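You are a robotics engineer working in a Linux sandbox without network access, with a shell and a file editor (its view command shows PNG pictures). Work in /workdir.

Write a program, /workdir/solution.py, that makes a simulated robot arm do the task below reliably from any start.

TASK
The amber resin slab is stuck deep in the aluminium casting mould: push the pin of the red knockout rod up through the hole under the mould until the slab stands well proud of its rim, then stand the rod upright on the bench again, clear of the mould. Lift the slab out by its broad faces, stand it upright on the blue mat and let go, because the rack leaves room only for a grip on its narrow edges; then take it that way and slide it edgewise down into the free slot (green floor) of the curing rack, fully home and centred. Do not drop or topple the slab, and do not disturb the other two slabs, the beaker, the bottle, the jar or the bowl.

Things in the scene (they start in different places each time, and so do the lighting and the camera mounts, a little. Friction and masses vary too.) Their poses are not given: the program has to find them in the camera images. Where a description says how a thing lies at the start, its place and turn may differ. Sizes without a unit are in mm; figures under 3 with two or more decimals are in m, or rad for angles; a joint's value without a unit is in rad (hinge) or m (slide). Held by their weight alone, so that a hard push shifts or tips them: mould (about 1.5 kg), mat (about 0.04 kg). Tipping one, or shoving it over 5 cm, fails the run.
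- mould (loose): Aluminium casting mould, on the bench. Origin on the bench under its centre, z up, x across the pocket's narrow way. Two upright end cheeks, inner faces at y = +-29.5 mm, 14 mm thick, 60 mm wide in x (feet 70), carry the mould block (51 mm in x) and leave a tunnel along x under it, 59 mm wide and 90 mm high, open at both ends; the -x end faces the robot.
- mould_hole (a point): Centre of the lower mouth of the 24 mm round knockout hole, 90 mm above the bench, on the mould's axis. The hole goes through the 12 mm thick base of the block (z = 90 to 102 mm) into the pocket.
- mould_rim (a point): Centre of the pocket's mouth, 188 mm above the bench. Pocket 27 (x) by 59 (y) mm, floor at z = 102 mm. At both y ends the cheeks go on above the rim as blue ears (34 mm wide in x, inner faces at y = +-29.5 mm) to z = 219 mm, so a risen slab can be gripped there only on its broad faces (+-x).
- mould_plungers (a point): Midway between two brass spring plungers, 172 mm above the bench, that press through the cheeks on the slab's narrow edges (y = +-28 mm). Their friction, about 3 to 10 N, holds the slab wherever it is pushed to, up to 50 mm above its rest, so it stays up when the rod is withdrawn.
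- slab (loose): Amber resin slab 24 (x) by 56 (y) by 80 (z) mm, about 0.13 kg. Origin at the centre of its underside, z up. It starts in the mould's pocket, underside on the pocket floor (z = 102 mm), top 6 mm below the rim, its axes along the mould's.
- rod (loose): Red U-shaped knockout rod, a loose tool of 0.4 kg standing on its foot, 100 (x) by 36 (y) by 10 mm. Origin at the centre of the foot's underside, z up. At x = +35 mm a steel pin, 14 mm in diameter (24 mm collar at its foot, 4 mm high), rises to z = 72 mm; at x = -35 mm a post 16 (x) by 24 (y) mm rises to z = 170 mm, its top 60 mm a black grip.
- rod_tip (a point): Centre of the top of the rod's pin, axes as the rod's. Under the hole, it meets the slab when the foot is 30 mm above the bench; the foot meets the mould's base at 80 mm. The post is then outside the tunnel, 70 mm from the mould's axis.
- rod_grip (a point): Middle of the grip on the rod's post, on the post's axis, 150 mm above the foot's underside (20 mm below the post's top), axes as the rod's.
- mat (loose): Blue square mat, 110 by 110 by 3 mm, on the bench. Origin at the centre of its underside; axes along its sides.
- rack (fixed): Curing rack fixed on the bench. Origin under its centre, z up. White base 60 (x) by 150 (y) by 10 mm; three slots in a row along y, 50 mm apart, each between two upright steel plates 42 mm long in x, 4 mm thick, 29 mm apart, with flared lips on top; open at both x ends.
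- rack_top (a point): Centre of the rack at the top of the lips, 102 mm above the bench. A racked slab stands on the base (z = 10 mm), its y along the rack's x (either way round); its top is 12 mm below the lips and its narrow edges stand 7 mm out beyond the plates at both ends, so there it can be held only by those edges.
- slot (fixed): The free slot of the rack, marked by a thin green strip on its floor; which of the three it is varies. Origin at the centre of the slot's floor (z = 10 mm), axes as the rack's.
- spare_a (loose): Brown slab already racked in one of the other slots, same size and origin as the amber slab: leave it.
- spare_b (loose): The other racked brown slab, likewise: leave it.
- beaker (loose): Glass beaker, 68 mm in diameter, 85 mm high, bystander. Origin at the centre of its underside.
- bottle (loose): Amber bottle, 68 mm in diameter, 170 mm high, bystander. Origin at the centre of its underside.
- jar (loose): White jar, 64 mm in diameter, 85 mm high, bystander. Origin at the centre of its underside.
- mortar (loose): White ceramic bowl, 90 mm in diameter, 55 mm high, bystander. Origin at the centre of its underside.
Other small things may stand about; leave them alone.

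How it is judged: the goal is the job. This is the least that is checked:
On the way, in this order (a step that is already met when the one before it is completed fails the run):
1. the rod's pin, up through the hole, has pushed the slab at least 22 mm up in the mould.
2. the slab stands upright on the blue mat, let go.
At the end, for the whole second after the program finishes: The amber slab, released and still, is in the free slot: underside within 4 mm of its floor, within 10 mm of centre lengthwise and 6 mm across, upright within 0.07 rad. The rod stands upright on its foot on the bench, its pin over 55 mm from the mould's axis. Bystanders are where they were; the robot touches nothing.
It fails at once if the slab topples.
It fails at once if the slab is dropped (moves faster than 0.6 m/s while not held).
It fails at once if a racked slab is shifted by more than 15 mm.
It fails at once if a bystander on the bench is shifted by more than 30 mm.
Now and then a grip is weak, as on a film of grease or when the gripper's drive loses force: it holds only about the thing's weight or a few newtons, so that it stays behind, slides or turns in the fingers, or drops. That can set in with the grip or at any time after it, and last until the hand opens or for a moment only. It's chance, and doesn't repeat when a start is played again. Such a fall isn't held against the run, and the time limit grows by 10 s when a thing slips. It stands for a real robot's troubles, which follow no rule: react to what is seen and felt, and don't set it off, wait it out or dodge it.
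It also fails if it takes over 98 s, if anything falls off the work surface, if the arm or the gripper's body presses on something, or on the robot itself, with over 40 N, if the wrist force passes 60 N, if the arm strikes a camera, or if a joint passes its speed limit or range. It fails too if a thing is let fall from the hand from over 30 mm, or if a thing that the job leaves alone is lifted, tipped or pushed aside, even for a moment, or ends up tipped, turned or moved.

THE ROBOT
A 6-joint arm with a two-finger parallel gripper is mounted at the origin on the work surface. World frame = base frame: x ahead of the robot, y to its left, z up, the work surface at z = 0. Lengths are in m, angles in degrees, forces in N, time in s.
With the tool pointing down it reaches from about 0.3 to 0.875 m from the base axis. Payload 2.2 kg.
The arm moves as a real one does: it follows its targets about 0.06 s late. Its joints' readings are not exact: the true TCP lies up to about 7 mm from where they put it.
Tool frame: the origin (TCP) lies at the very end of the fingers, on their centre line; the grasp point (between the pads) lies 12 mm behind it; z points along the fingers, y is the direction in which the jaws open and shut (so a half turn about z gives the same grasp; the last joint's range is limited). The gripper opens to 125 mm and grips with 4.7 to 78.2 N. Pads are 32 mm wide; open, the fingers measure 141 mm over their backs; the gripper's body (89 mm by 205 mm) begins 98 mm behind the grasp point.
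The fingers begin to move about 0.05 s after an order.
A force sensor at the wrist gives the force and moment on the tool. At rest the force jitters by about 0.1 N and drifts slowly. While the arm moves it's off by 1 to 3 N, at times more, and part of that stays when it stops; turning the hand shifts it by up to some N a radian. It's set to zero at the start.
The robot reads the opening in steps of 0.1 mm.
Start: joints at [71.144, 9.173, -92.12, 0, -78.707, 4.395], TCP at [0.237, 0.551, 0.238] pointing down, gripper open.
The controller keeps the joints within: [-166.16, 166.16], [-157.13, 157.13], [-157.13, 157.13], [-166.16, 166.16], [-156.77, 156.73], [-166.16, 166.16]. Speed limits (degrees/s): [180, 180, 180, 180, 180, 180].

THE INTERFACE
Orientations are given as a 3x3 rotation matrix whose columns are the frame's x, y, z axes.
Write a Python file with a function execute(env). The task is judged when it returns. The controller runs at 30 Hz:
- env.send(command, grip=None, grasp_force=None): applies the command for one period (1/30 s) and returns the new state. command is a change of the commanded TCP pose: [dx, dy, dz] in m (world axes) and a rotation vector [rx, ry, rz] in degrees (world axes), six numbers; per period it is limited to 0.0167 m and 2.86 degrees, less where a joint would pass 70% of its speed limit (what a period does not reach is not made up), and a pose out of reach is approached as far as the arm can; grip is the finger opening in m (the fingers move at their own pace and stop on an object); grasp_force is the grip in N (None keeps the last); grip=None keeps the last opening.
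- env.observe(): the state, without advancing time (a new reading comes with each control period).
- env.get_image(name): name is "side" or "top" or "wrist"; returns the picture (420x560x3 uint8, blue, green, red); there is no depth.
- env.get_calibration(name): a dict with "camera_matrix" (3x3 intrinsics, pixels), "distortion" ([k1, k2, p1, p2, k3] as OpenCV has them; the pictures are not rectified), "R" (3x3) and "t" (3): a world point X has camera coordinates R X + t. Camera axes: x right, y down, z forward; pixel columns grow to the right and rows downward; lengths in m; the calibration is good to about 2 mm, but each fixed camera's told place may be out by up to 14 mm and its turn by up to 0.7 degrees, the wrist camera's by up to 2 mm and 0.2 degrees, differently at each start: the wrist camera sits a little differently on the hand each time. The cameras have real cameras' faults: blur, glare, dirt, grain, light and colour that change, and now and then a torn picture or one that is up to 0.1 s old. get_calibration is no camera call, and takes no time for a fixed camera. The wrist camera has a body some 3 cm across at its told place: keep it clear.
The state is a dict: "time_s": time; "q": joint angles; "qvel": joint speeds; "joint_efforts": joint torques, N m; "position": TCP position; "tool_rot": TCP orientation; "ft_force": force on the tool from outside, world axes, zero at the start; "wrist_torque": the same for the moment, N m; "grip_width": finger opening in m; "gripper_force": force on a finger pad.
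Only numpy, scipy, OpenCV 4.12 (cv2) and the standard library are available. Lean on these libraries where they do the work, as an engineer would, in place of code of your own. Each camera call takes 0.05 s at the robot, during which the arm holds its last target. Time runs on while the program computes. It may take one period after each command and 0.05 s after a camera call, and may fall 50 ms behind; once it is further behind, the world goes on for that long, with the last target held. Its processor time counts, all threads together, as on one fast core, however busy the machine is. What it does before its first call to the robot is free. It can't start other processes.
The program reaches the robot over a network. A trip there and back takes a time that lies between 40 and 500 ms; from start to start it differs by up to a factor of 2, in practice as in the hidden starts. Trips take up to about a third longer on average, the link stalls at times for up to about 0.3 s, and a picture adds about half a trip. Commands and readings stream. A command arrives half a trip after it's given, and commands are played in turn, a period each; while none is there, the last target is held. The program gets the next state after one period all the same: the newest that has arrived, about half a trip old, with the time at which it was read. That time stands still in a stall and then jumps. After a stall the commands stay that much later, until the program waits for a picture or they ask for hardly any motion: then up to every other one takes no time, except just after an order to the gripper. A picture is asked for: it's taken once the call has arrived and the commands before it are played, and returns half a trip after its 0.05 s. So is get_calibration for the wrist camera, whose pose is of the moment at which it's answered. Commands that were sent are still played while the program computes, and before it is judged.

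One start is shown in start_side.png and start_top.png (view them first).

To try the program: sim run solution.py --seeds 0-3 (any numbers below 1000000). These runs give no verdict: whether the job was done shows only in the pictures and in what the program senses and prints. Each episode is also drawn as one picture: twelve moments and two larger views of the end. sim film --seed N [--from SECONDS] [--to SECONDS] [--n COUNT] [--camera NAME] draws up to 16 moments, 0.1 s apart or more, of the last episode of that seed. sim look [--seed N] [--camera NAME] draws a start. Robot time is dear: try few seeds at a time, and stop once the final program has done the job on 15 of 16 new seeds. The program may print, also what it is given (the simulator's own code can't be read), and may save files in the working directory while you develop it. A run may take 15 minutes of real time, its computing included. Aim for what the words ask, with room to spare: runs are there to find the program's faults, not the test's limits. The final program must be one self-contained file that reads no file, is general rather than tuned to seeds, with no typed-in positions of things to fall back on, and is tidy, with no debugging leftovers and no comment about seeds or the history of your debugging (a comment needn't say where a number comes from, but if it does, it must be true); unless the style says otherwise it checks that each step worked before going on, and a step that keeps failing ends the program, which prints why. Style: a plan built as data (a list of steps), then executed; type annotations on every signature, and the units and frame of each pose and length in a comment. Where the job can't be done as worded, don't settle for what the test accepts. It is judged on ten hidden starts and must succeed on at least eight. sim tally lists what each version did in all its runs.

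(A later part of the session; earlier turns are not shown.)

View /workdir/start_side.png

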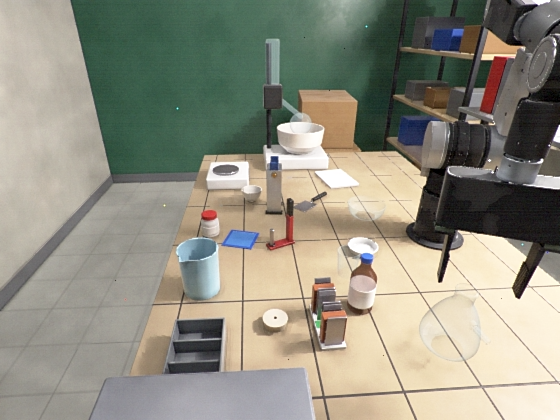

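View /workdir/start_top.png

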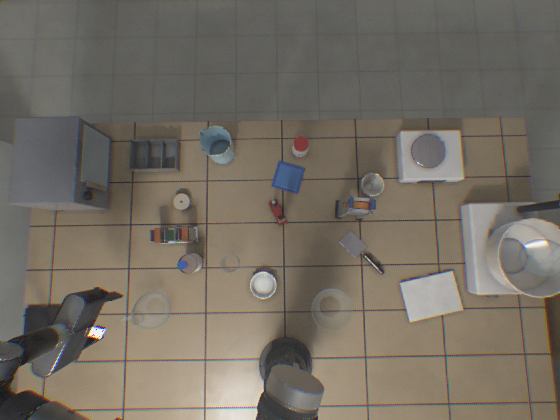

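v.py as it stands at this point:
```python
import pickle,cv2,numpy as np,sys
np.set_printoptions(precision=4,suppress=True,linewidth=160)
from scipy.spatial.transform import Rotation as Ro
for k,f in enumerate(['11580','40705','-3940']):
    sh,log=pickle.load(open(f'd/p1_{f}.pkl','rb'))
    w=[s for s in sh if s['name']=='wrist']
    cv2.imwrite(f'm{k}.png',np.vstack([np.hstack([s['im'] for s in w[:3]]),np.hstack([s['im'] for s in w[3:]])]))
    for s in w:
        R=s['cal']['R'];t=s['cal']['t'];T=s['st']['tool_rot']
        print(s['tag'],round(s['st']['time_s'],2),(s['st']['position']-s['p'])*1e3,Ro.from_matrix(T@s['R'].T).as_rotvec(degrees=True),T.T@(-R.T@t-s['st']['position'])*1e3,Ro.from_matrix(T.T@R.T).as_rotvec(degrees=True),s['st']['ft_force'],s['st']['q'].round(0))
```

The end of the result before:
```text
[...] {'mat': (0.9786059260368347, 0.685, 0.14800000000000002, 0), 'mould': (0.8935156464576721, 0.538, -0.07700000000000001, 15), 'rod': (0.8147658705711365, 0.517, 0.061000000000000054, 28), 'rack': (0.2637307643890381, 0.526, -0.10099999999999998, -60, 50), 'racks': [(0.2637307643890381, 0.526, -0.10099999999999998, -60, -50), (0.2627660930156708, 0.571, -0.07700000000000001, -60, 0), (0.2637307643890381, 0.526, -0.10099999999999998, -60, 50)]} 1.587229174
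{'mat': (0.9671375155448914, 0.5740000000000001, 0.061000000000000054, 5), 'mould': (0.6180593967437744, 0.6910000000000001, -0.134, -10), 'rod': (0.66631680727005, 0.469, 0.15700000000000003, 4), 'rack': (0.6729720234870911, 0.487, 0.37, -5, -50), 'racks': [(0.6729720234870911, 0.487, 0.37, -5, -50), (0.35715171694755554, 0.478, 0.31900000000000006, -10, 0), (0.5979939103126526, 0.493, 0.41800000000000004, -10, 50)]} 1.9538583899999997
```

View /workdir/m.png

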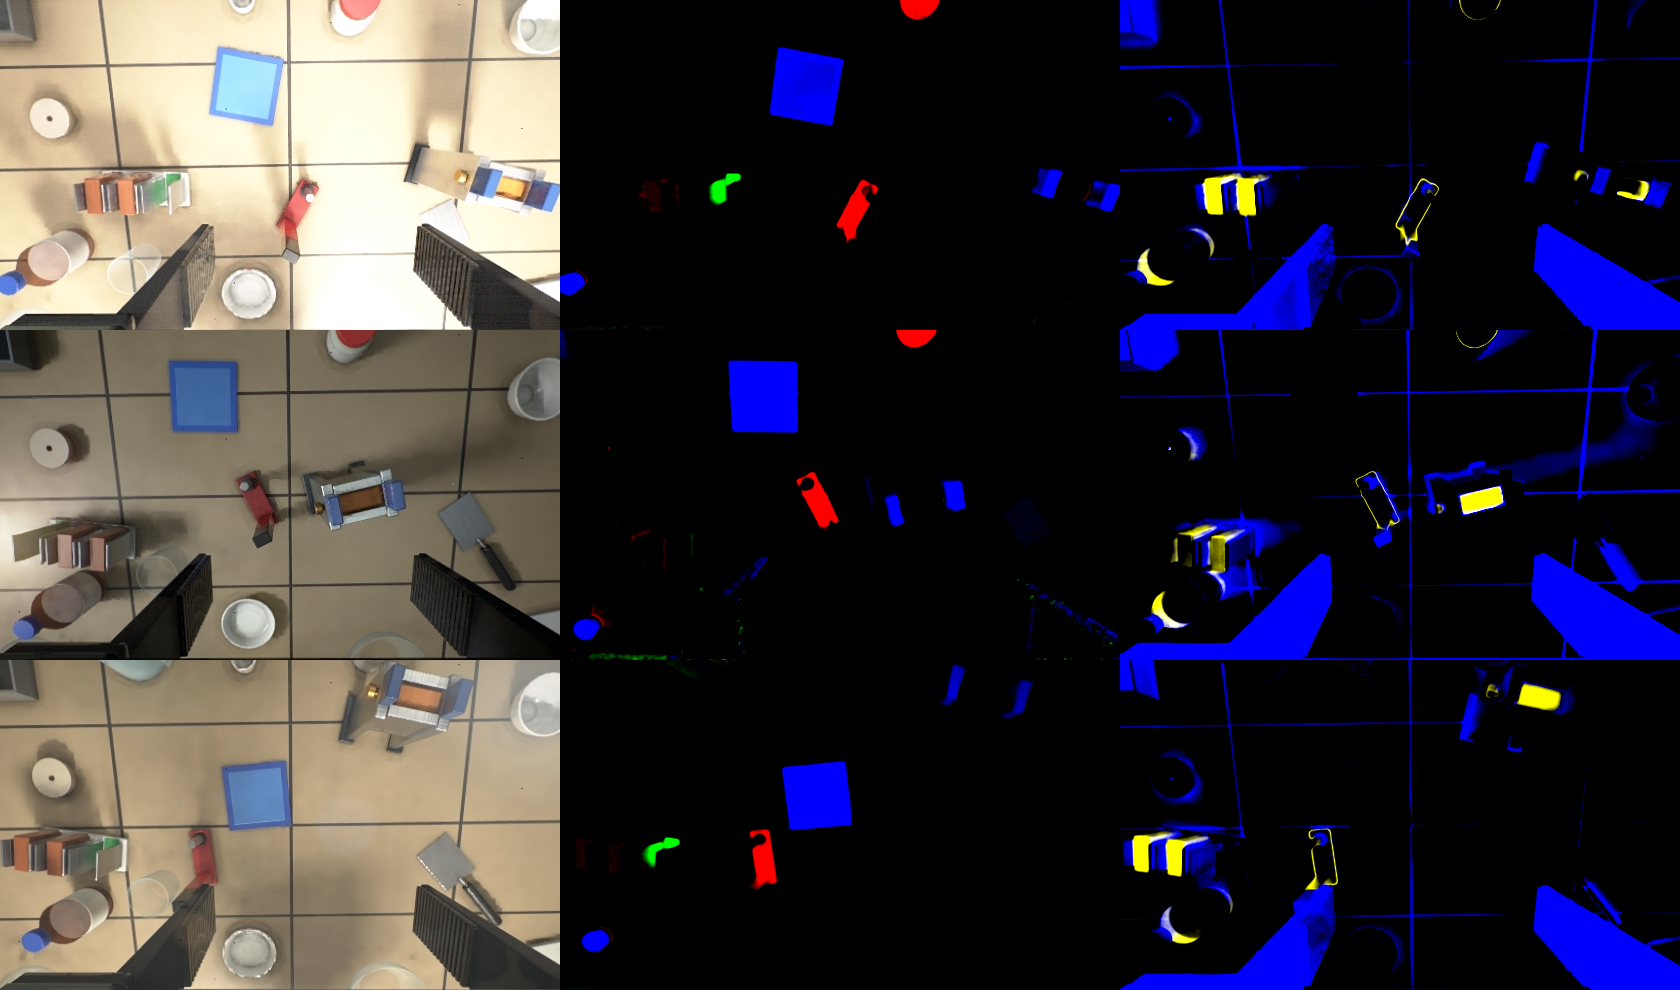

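```bash
cd /workdir; (cat c0.py; sed -n '1,/^def execute/p' p1.py | head -n -1; cat <<'E'
def execute(env):
    a=A(env); V=[]
    a.shot('top','top')
    for y in (0.30,0.08,-0.14):
        a.move([0.55,y,0.42],down(0),v=0.45,w=80); a.wait(0.2); a.shot('wrist','survey'); V.append(View(a.shots[-1]['im'],a.shots[-1]['cal']))
    o=coarse(V); print(o)
    _,x,y,w=o['mould']; a.move([x,y,0.255],down(w-90),w=80); a.wait(0.3); a.shot('wrist','mould')
    _,x,y,w=o['rod']; x-=.035*np.cos(np.radians(w)); y-=.035*np.sin(np.radians(w))
    a.move([x,y,0.25],down(w-90)); a.move([x,y,0.2],a.R); a.wait(0.3); a.shot('wrist','rod')
    _,x,y,w,f=o['rack']; x-=f/1e3*np.sin(np.radians(w)); y+=f/1e3*np.cos(np.radians(w))
    a.move([x,y,0.2],down(w-90)); a.wait(0.3); a.shot('wrist','rack');a.move([x,y,0.13],down(w-90)); a.wait(0.3); a.shot('wrist','rack2');a.shot('side','side')
    k=int(a.shots[0]["cal"]["t"][0]*1e6)
    pickle.dump((a.shots,o),open(f'd/p2_{k}.pkl','wb')); print(k)
E
) > p2.py; sim run p2.py --seeds 3,9,11,18,20,24 2>&1 | grep -v peaks
```

```text
seed 3: ran (16.14 s, 0.73 s of it while the program computed)
  printed:
    {'mat': (0.947384774684906, 0.673, 0.07600000000000007, 15), 'mould': (0.8131842017173767, 0.535, -0.134, 5), 'rod': (0.7187397480010986, 0.556, 0.013000000000000012, 20), 'rack': (0.6449292302131653, 0.577, 0.265, -5, -50), 'racks': [(0.6449292302131653, 0.577, 0.265, -5, -50), (0.38510867953300476, 0.5740000000000001, 0.21699999999999997, 0, 0), (0.5631105303764343, 0.5800000000000001, 0.31600000000000006, -5, 50)]}
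    11052
seed 9: ran (16.77 s, 0.67 s of it while the program computed)
  printed:
    {'mat': (0.9510148167610168, 0.52, -0.03199999999999997, 10), 'mould': (0.7754859924316406, 0.5740000000000001, -0.16399999999999998, 10), 'rod': (0.3832232654094696, 0.454, 0.09099999999999997, -4), 'rack': (0.5450189709663391, 0.454, 0.358, 5, 50), 'racks': [(0.4684727191925049, 0.45999999999999996, 0.31000000000000005, 10, -50), (0.3141484260559082, 0.451, 0.40900000000000003, 0, 0), (0.5450189709663391, 0.454, 0.358, 5, 50)]}
    33111
seed 11: ran (16.68 s, 0.74 s of it while the program computed)
  printed:
    {'mat': (0.9649133682250977, 0.616, -0.025999999999999968, 10), 'mould': (0.5491604804992676, 0.475, -0.11599999999999999, -15), 'rod': (0.5754392743110657, 0.46599999999999997, 0.03400000000000003, -4), 'rack': (0.7347073554992676, 0.508, 0.16300000000000003, 0, 50), 'racks': [(0.6119863390922546, 0.508, 0.11499999999999999, 0, -50), (0.4226060211658478, 0.505, 0.21399999999999997, 0, 0), (0.7347073554992676, 0.508, 0.16300000000000003, 0, 50)]}
    30091
seed 18: ran (17.26 s, 0.51 s of it while the program computed)
  printed:
    {'mat': (0.9468057751655579, 0.673, 0.010000000000000009, -15), 'mould': (0.7031760215759277, 0.571, -0.21199999999999997, -10), 'rod': (0.5824137926101685, 0.5860000000000001, 0.10299999999999998, 36), 'rack': (0.7144482135772705, 0.565, 0.33999999999999997, 5, 50), 'racks': [(0.623013973236084, 0.5680000000000001, 0.28900000000000003, 5, -50), (0.4320712685585022, 0.565, 0.388, 0, 0), (0.7144482135772705, 0.565, 0.33999999999999997, 5, 50)]}
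    20004
seed 20: ran (16.57 s, 0.93 s of it while the program computed)
  printed:
    {'mat': (0.9607065320014954, 0.6759999999999999, -0.04099999999999998, 10), 'mould': (0.520230770111084, 0.49, -0.263, 0), 'rod': (0.7278445959091187, 0.487, -0.046999999999999986, -20), 'rack': (0.702709436416626, 0.613, 0.14200000000000002, -10, -50), 'racks': [(0.702709436416626, 0.613, 0.14200000000000002, -10, -50), (0.4017884433269501, 0.601, 0.09399999999999997, -10, 0), (0.6084960103034973, 0.619, 0.19300000000000006, -10, 50)]}
    -17276
seed 24: ran (16.51 s, 0.92 s of it while the program computed)
  printed:
    {'mat': (0.7191637754440308, 0.616, -0.046999999999999986, 5), 'mould': (0.47360914945602417, 0.508, -0.15199999999999997, 5), 'rod': (0.558380663394928, 0.439, 0.14500000000000002, 4), 'rack': (0.5787973999977112, 0.595, 0.21099999999999997, -10, 0), 'racks': [(0.385236918926239, 0.601, 0.259, -5, -50), (0.5787973999977112, 0.595, 0.21099999999999997, -10, 0), (0.30581697821617126, 0.601, 0.31000000000000005, 0, 50)]}
    30824
seed 3 drawn, picture: /workdir/pics/film_10_3.png
seed 9 drawn, picture: /workdir/pics/film_10_9.png
seed 11 drawn, picture: /workdir/pics/film_10_11.png
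seed 18 drawn, picture: /workdir/pics/film_10_18.png
seed 20 drawn, picture: /workdir/pics/film_10_20.png
seed 24 drawn, picture: /workdir/pics/film_10_24.png
6 run
```

```bash
cd /workdir; cat > v.py <<'E'
import pickle,cv2,numpy as np,sys
F=['11052','33111','30091','20004','-17276','30824']
S=[pickle.load(open(f'd/p2_{f}.pkl','rb'))[0] for f in F]
cv2.imwrite('m0.png',np.vstack([np.hstack([s['im'][:330] for s in sh if s['tag']=='survey']) for sh in S]))
def crop(tag,z=2.5):
    ims=[cv2.resize([s for s in sh if s['tag']==tag][0]['im'][70:310,190:430],None,fx=z,fy=z,interpolation=cv2.INTER_CUBIC) for sh in S]
    return np.vstack([np.hstack(ims[:3]),np.hstack(ims[3:])])
for t in ('mould','rod','rack','rack2'): cv2.imwrite(f'm_{t}.png',crop(t))
E
python3 v.py
```

View /workdir/m0.png

View /workdir/m_mould.png

View /workdir/m_rod.png

View /workdir/m_rack2.png

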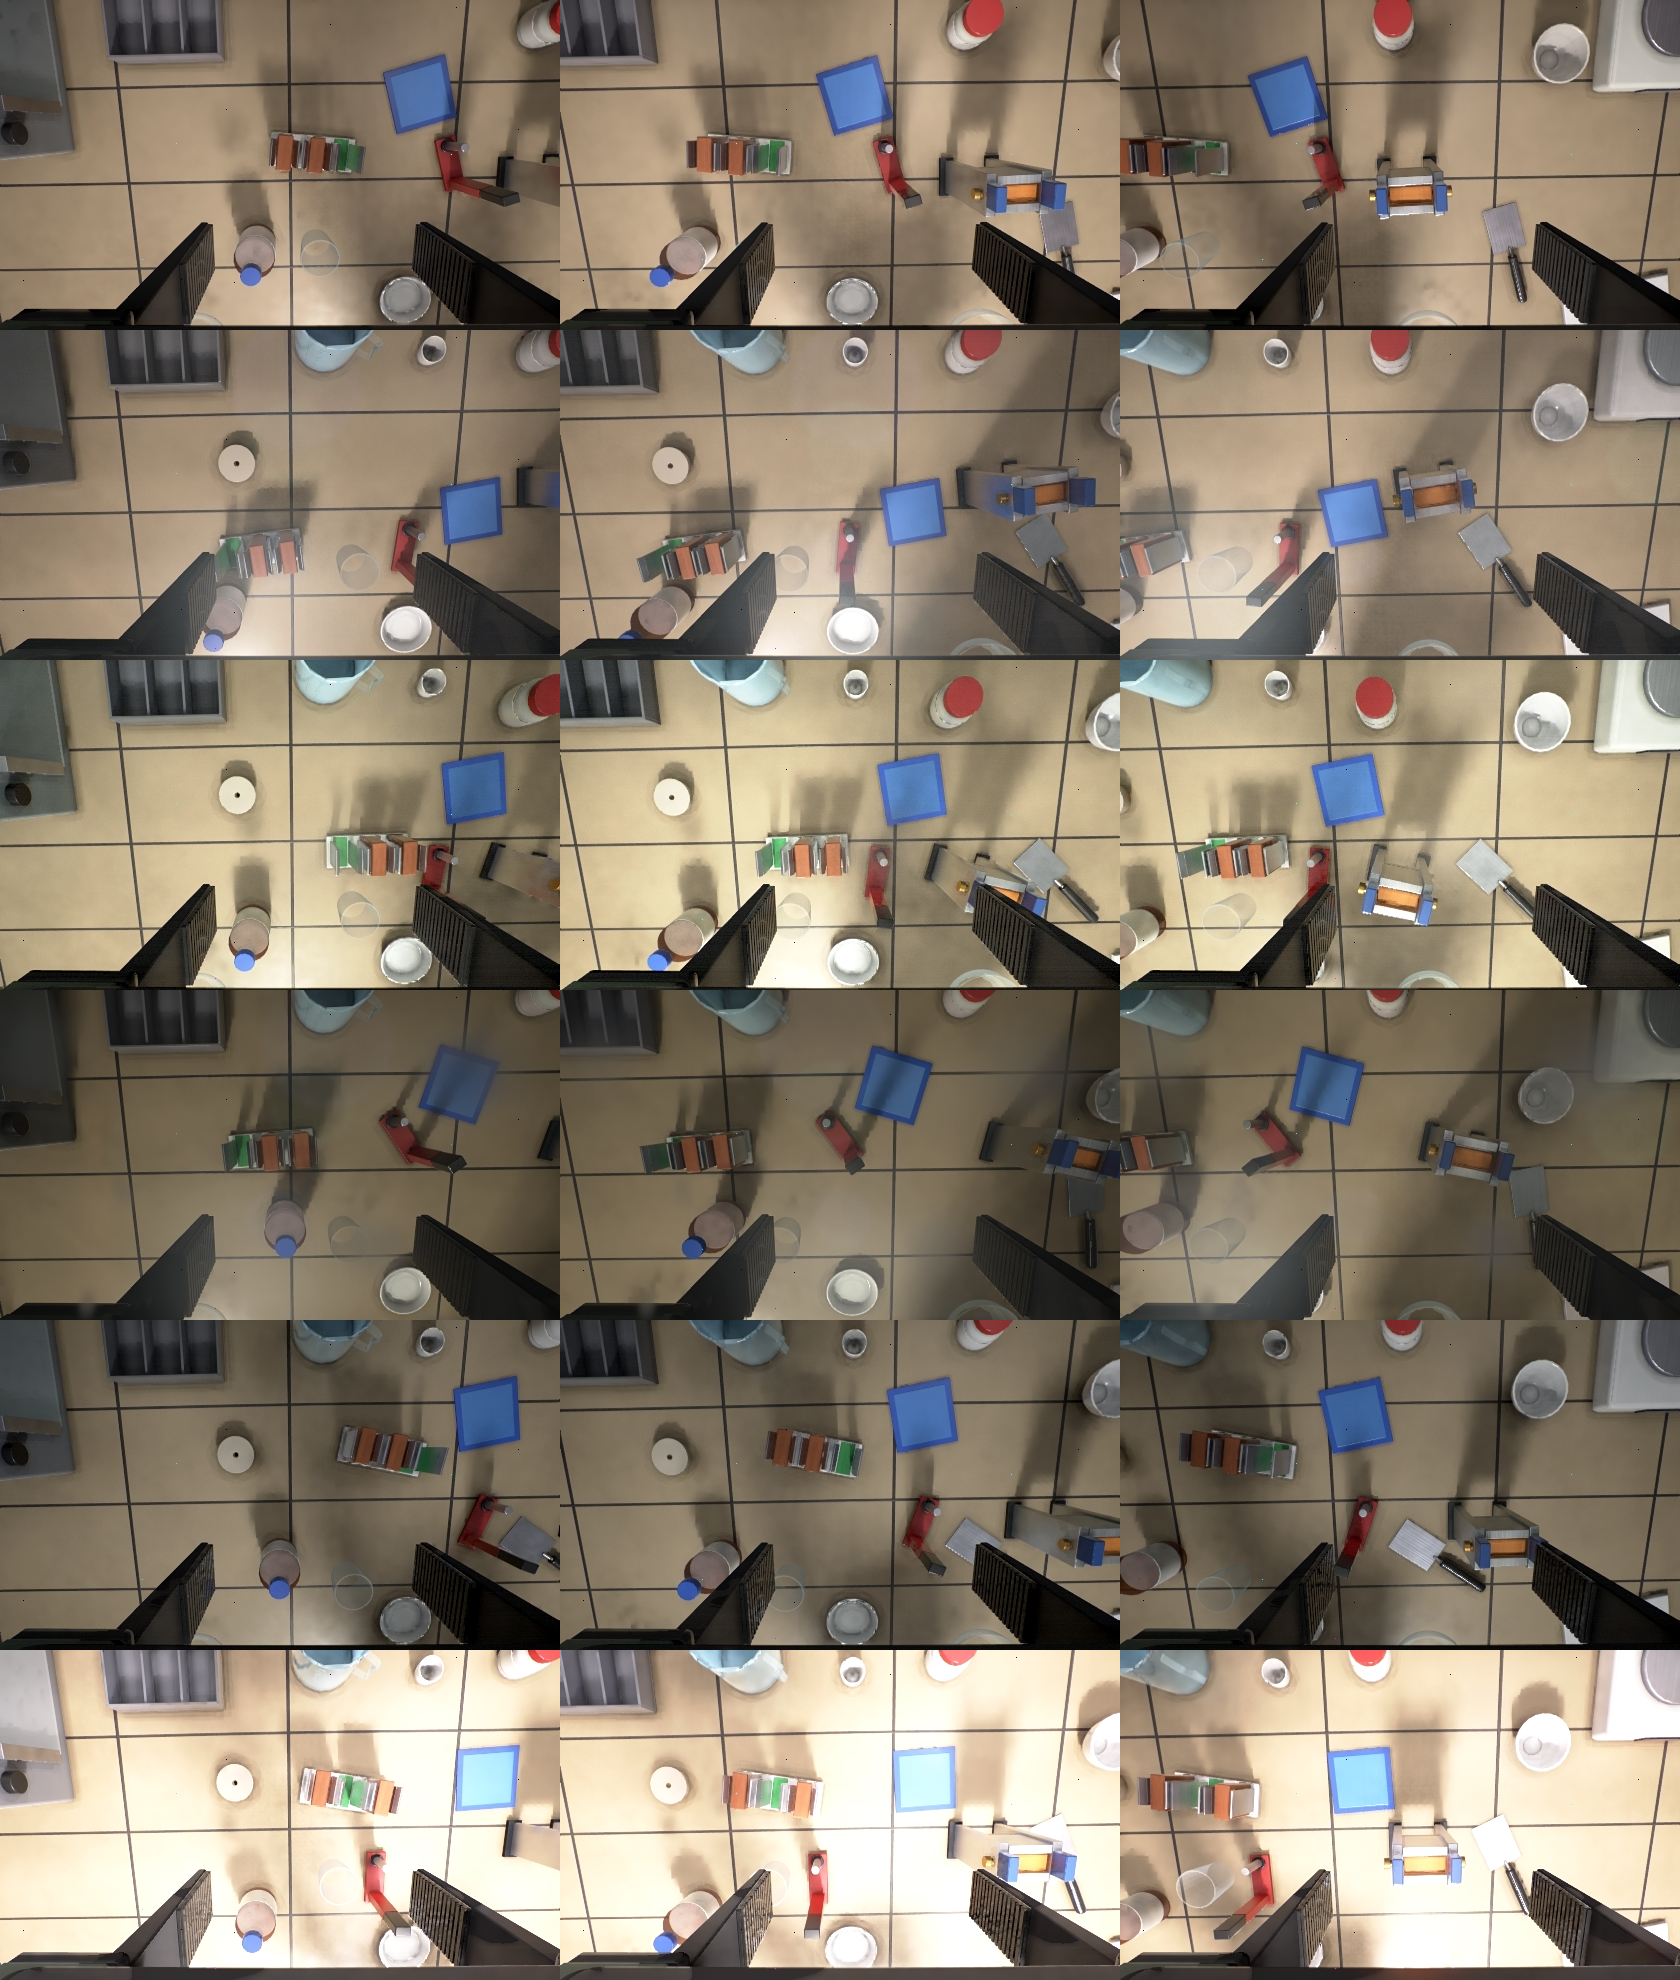

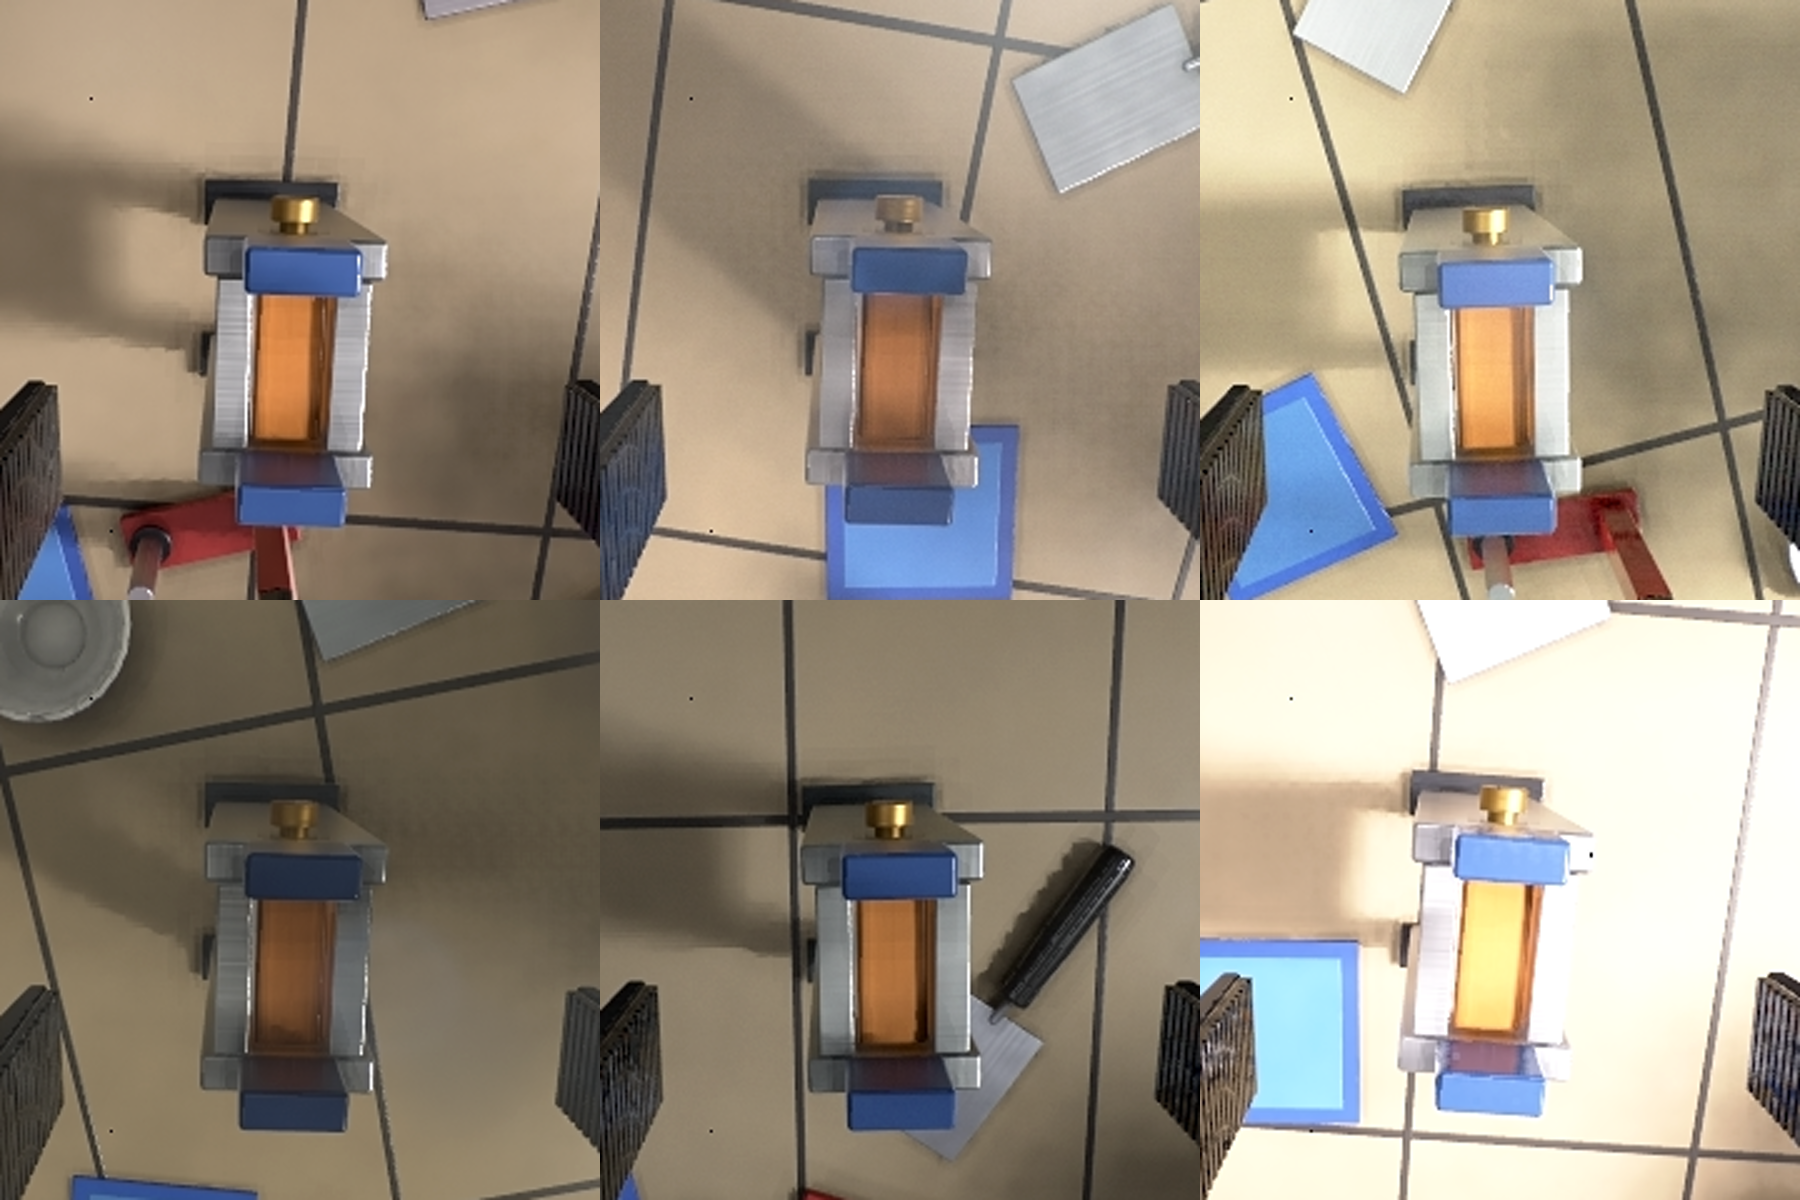

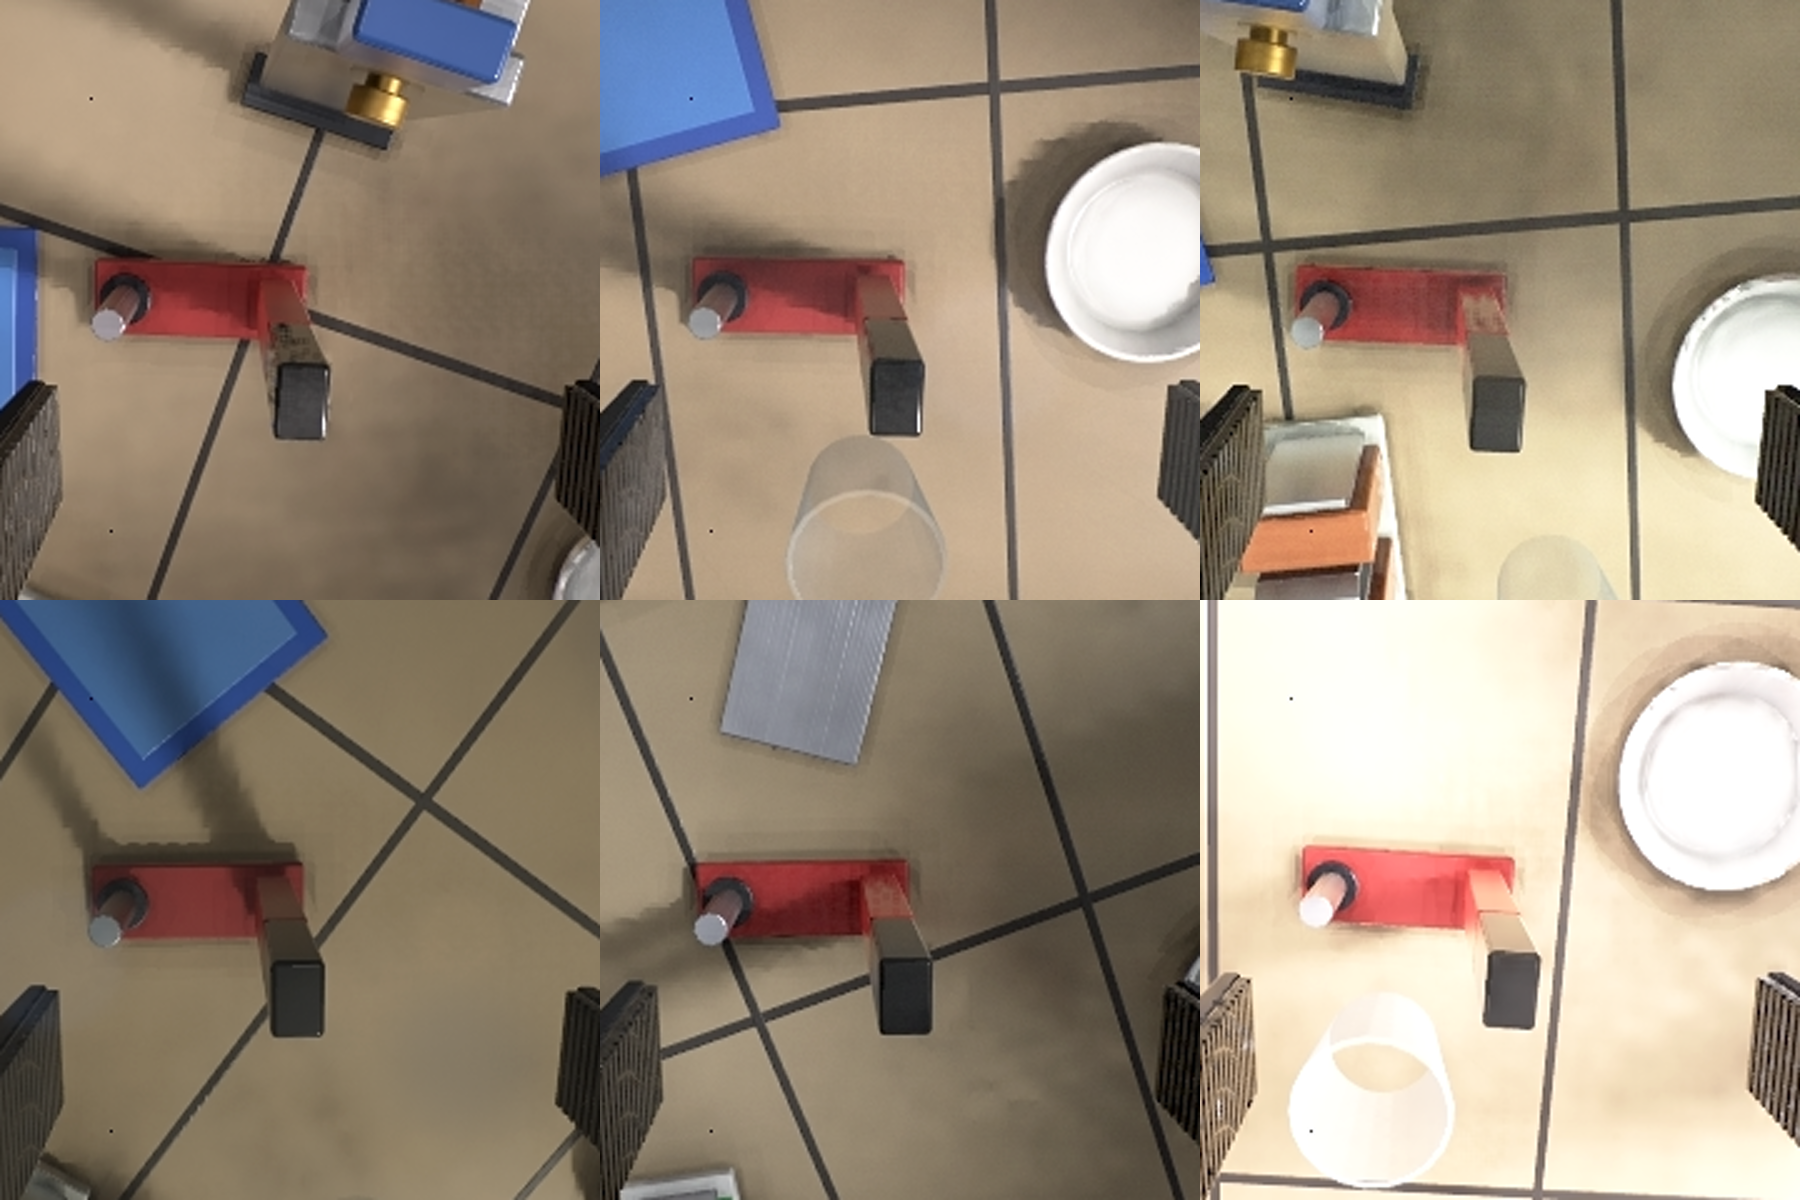

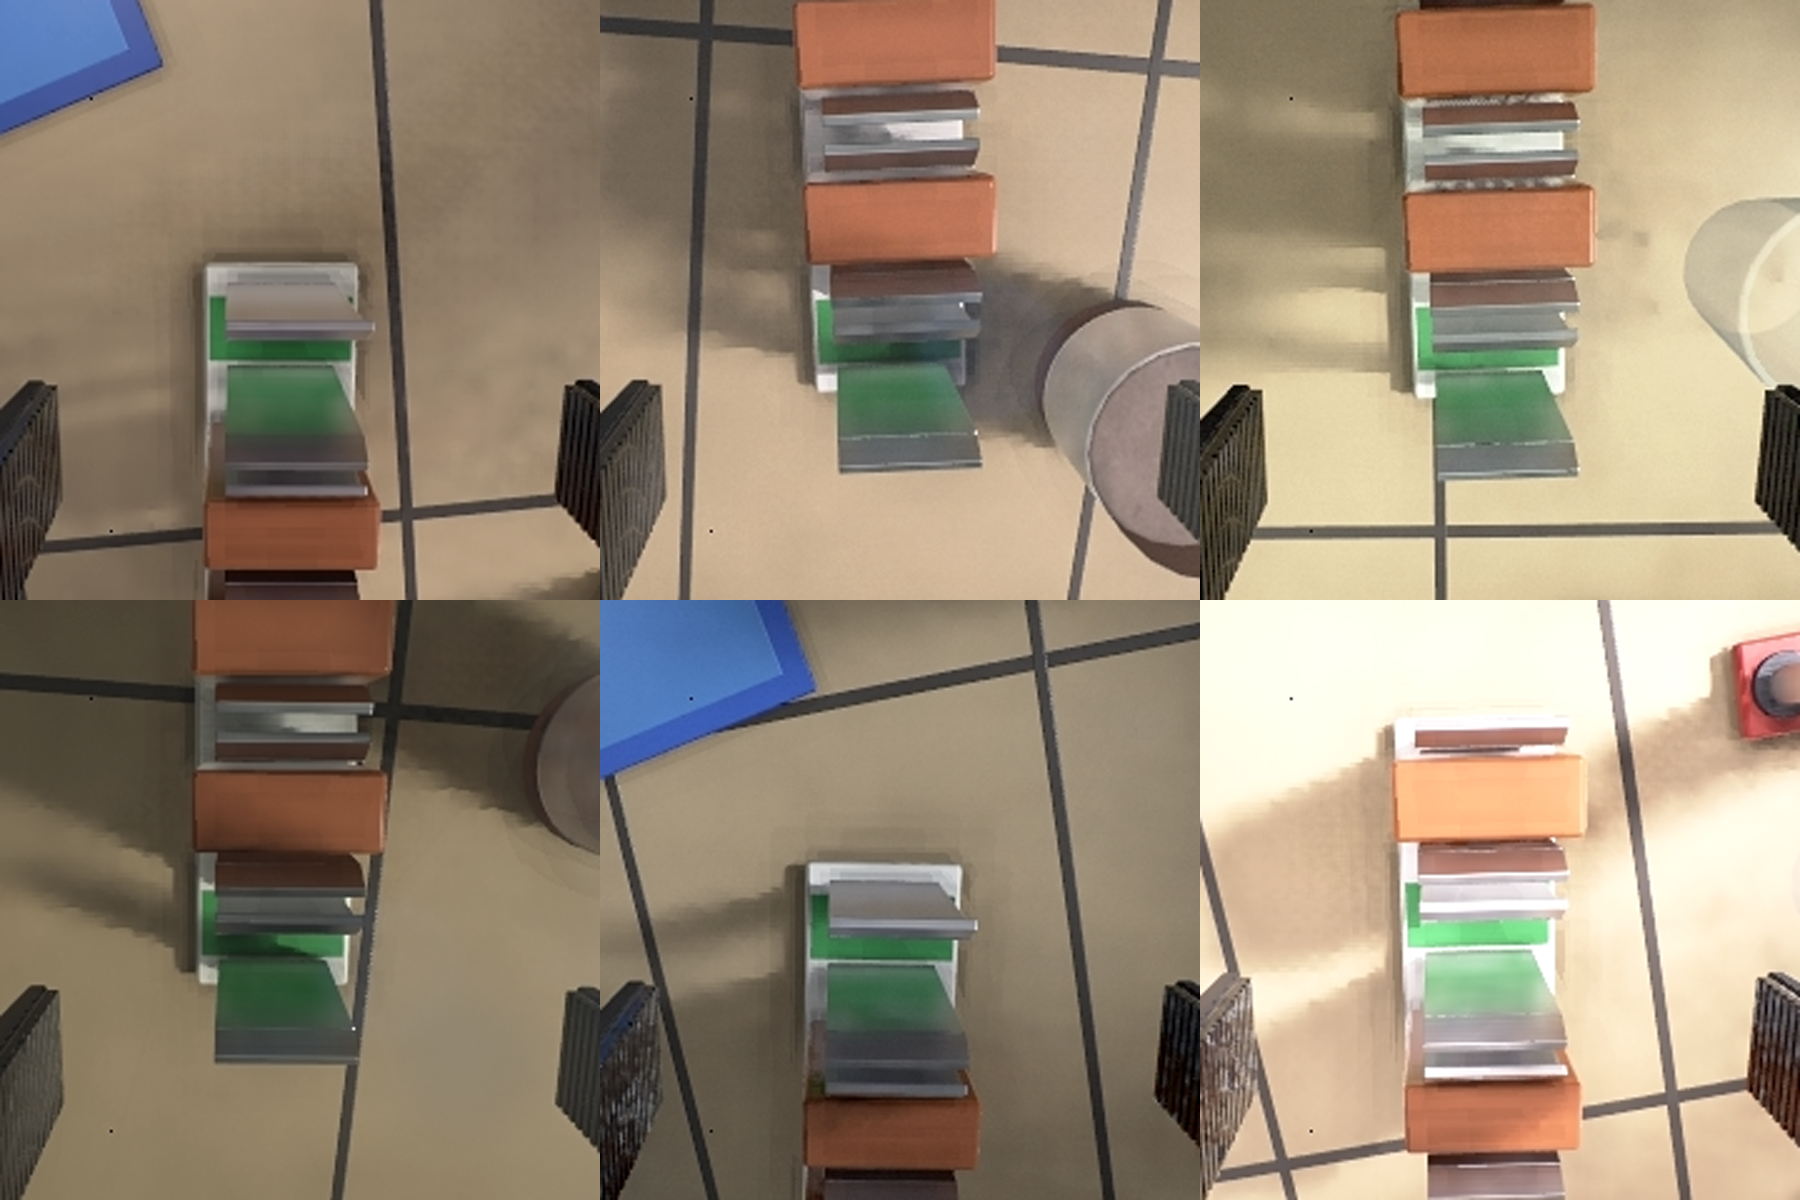

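```bash
cd /workdir; cat > v.py <<'E'
import pickle,cv2,numpy as np,sys
F=['11052','33111','30091','20004','-17276','30824']
S=[pickle.load(open(f'd/p2_{f}.pkl','rb'))[0] for f in F]
rows=[]
for k in (0,2):
    s=S[k][1]; K=s['cal']['camera_matrix']; im=cv2.undistort(s['im'],K,s['cal']['distortion'])
    im=(255*(im/255.)**0.6).astype(np.uint8)
    z=5; im=cv2.resize(im,None,fx=z,fy=z,interpolation=cv2.INTER_CUBIC)
    T=s['st']['tool_rot'];p=s['st']['position']
    for sg in (-1,1):
      for x in (-16,16):
       for y in (62.5,70.5):
        for zz in (0,-20,-40,-60,-80,-110):
            X=s['cal']['R']@(p+T@np.array([x,sg*y,zz])/1e3)+s['cal']['t']; u=K@X; u=(u[:2]/u[2]+.5)*z-.5
            cv2.circle(im,tuple(u.round().astype(int)),3,(0,0,255) if y<65 else (0,255,0),-1)
    rows.append(np.hstack([im[210*z:345*z,70*z:230*z],im[210*z:345*z,400*z:560*z]]))
cv2.imwrite('m.png',np.vstack(rows))
cv2.imwrite('m1.png',np.hstack([cv2.resize(S[k][-1]['im'][100:380,200:480],None,fx=3,fy=3,interpolation=cv2.INTER_CUBIC) for k in (1,3)]))
E
python3 v.py
```

View /workdir/m.png

View /workdir/m1.png

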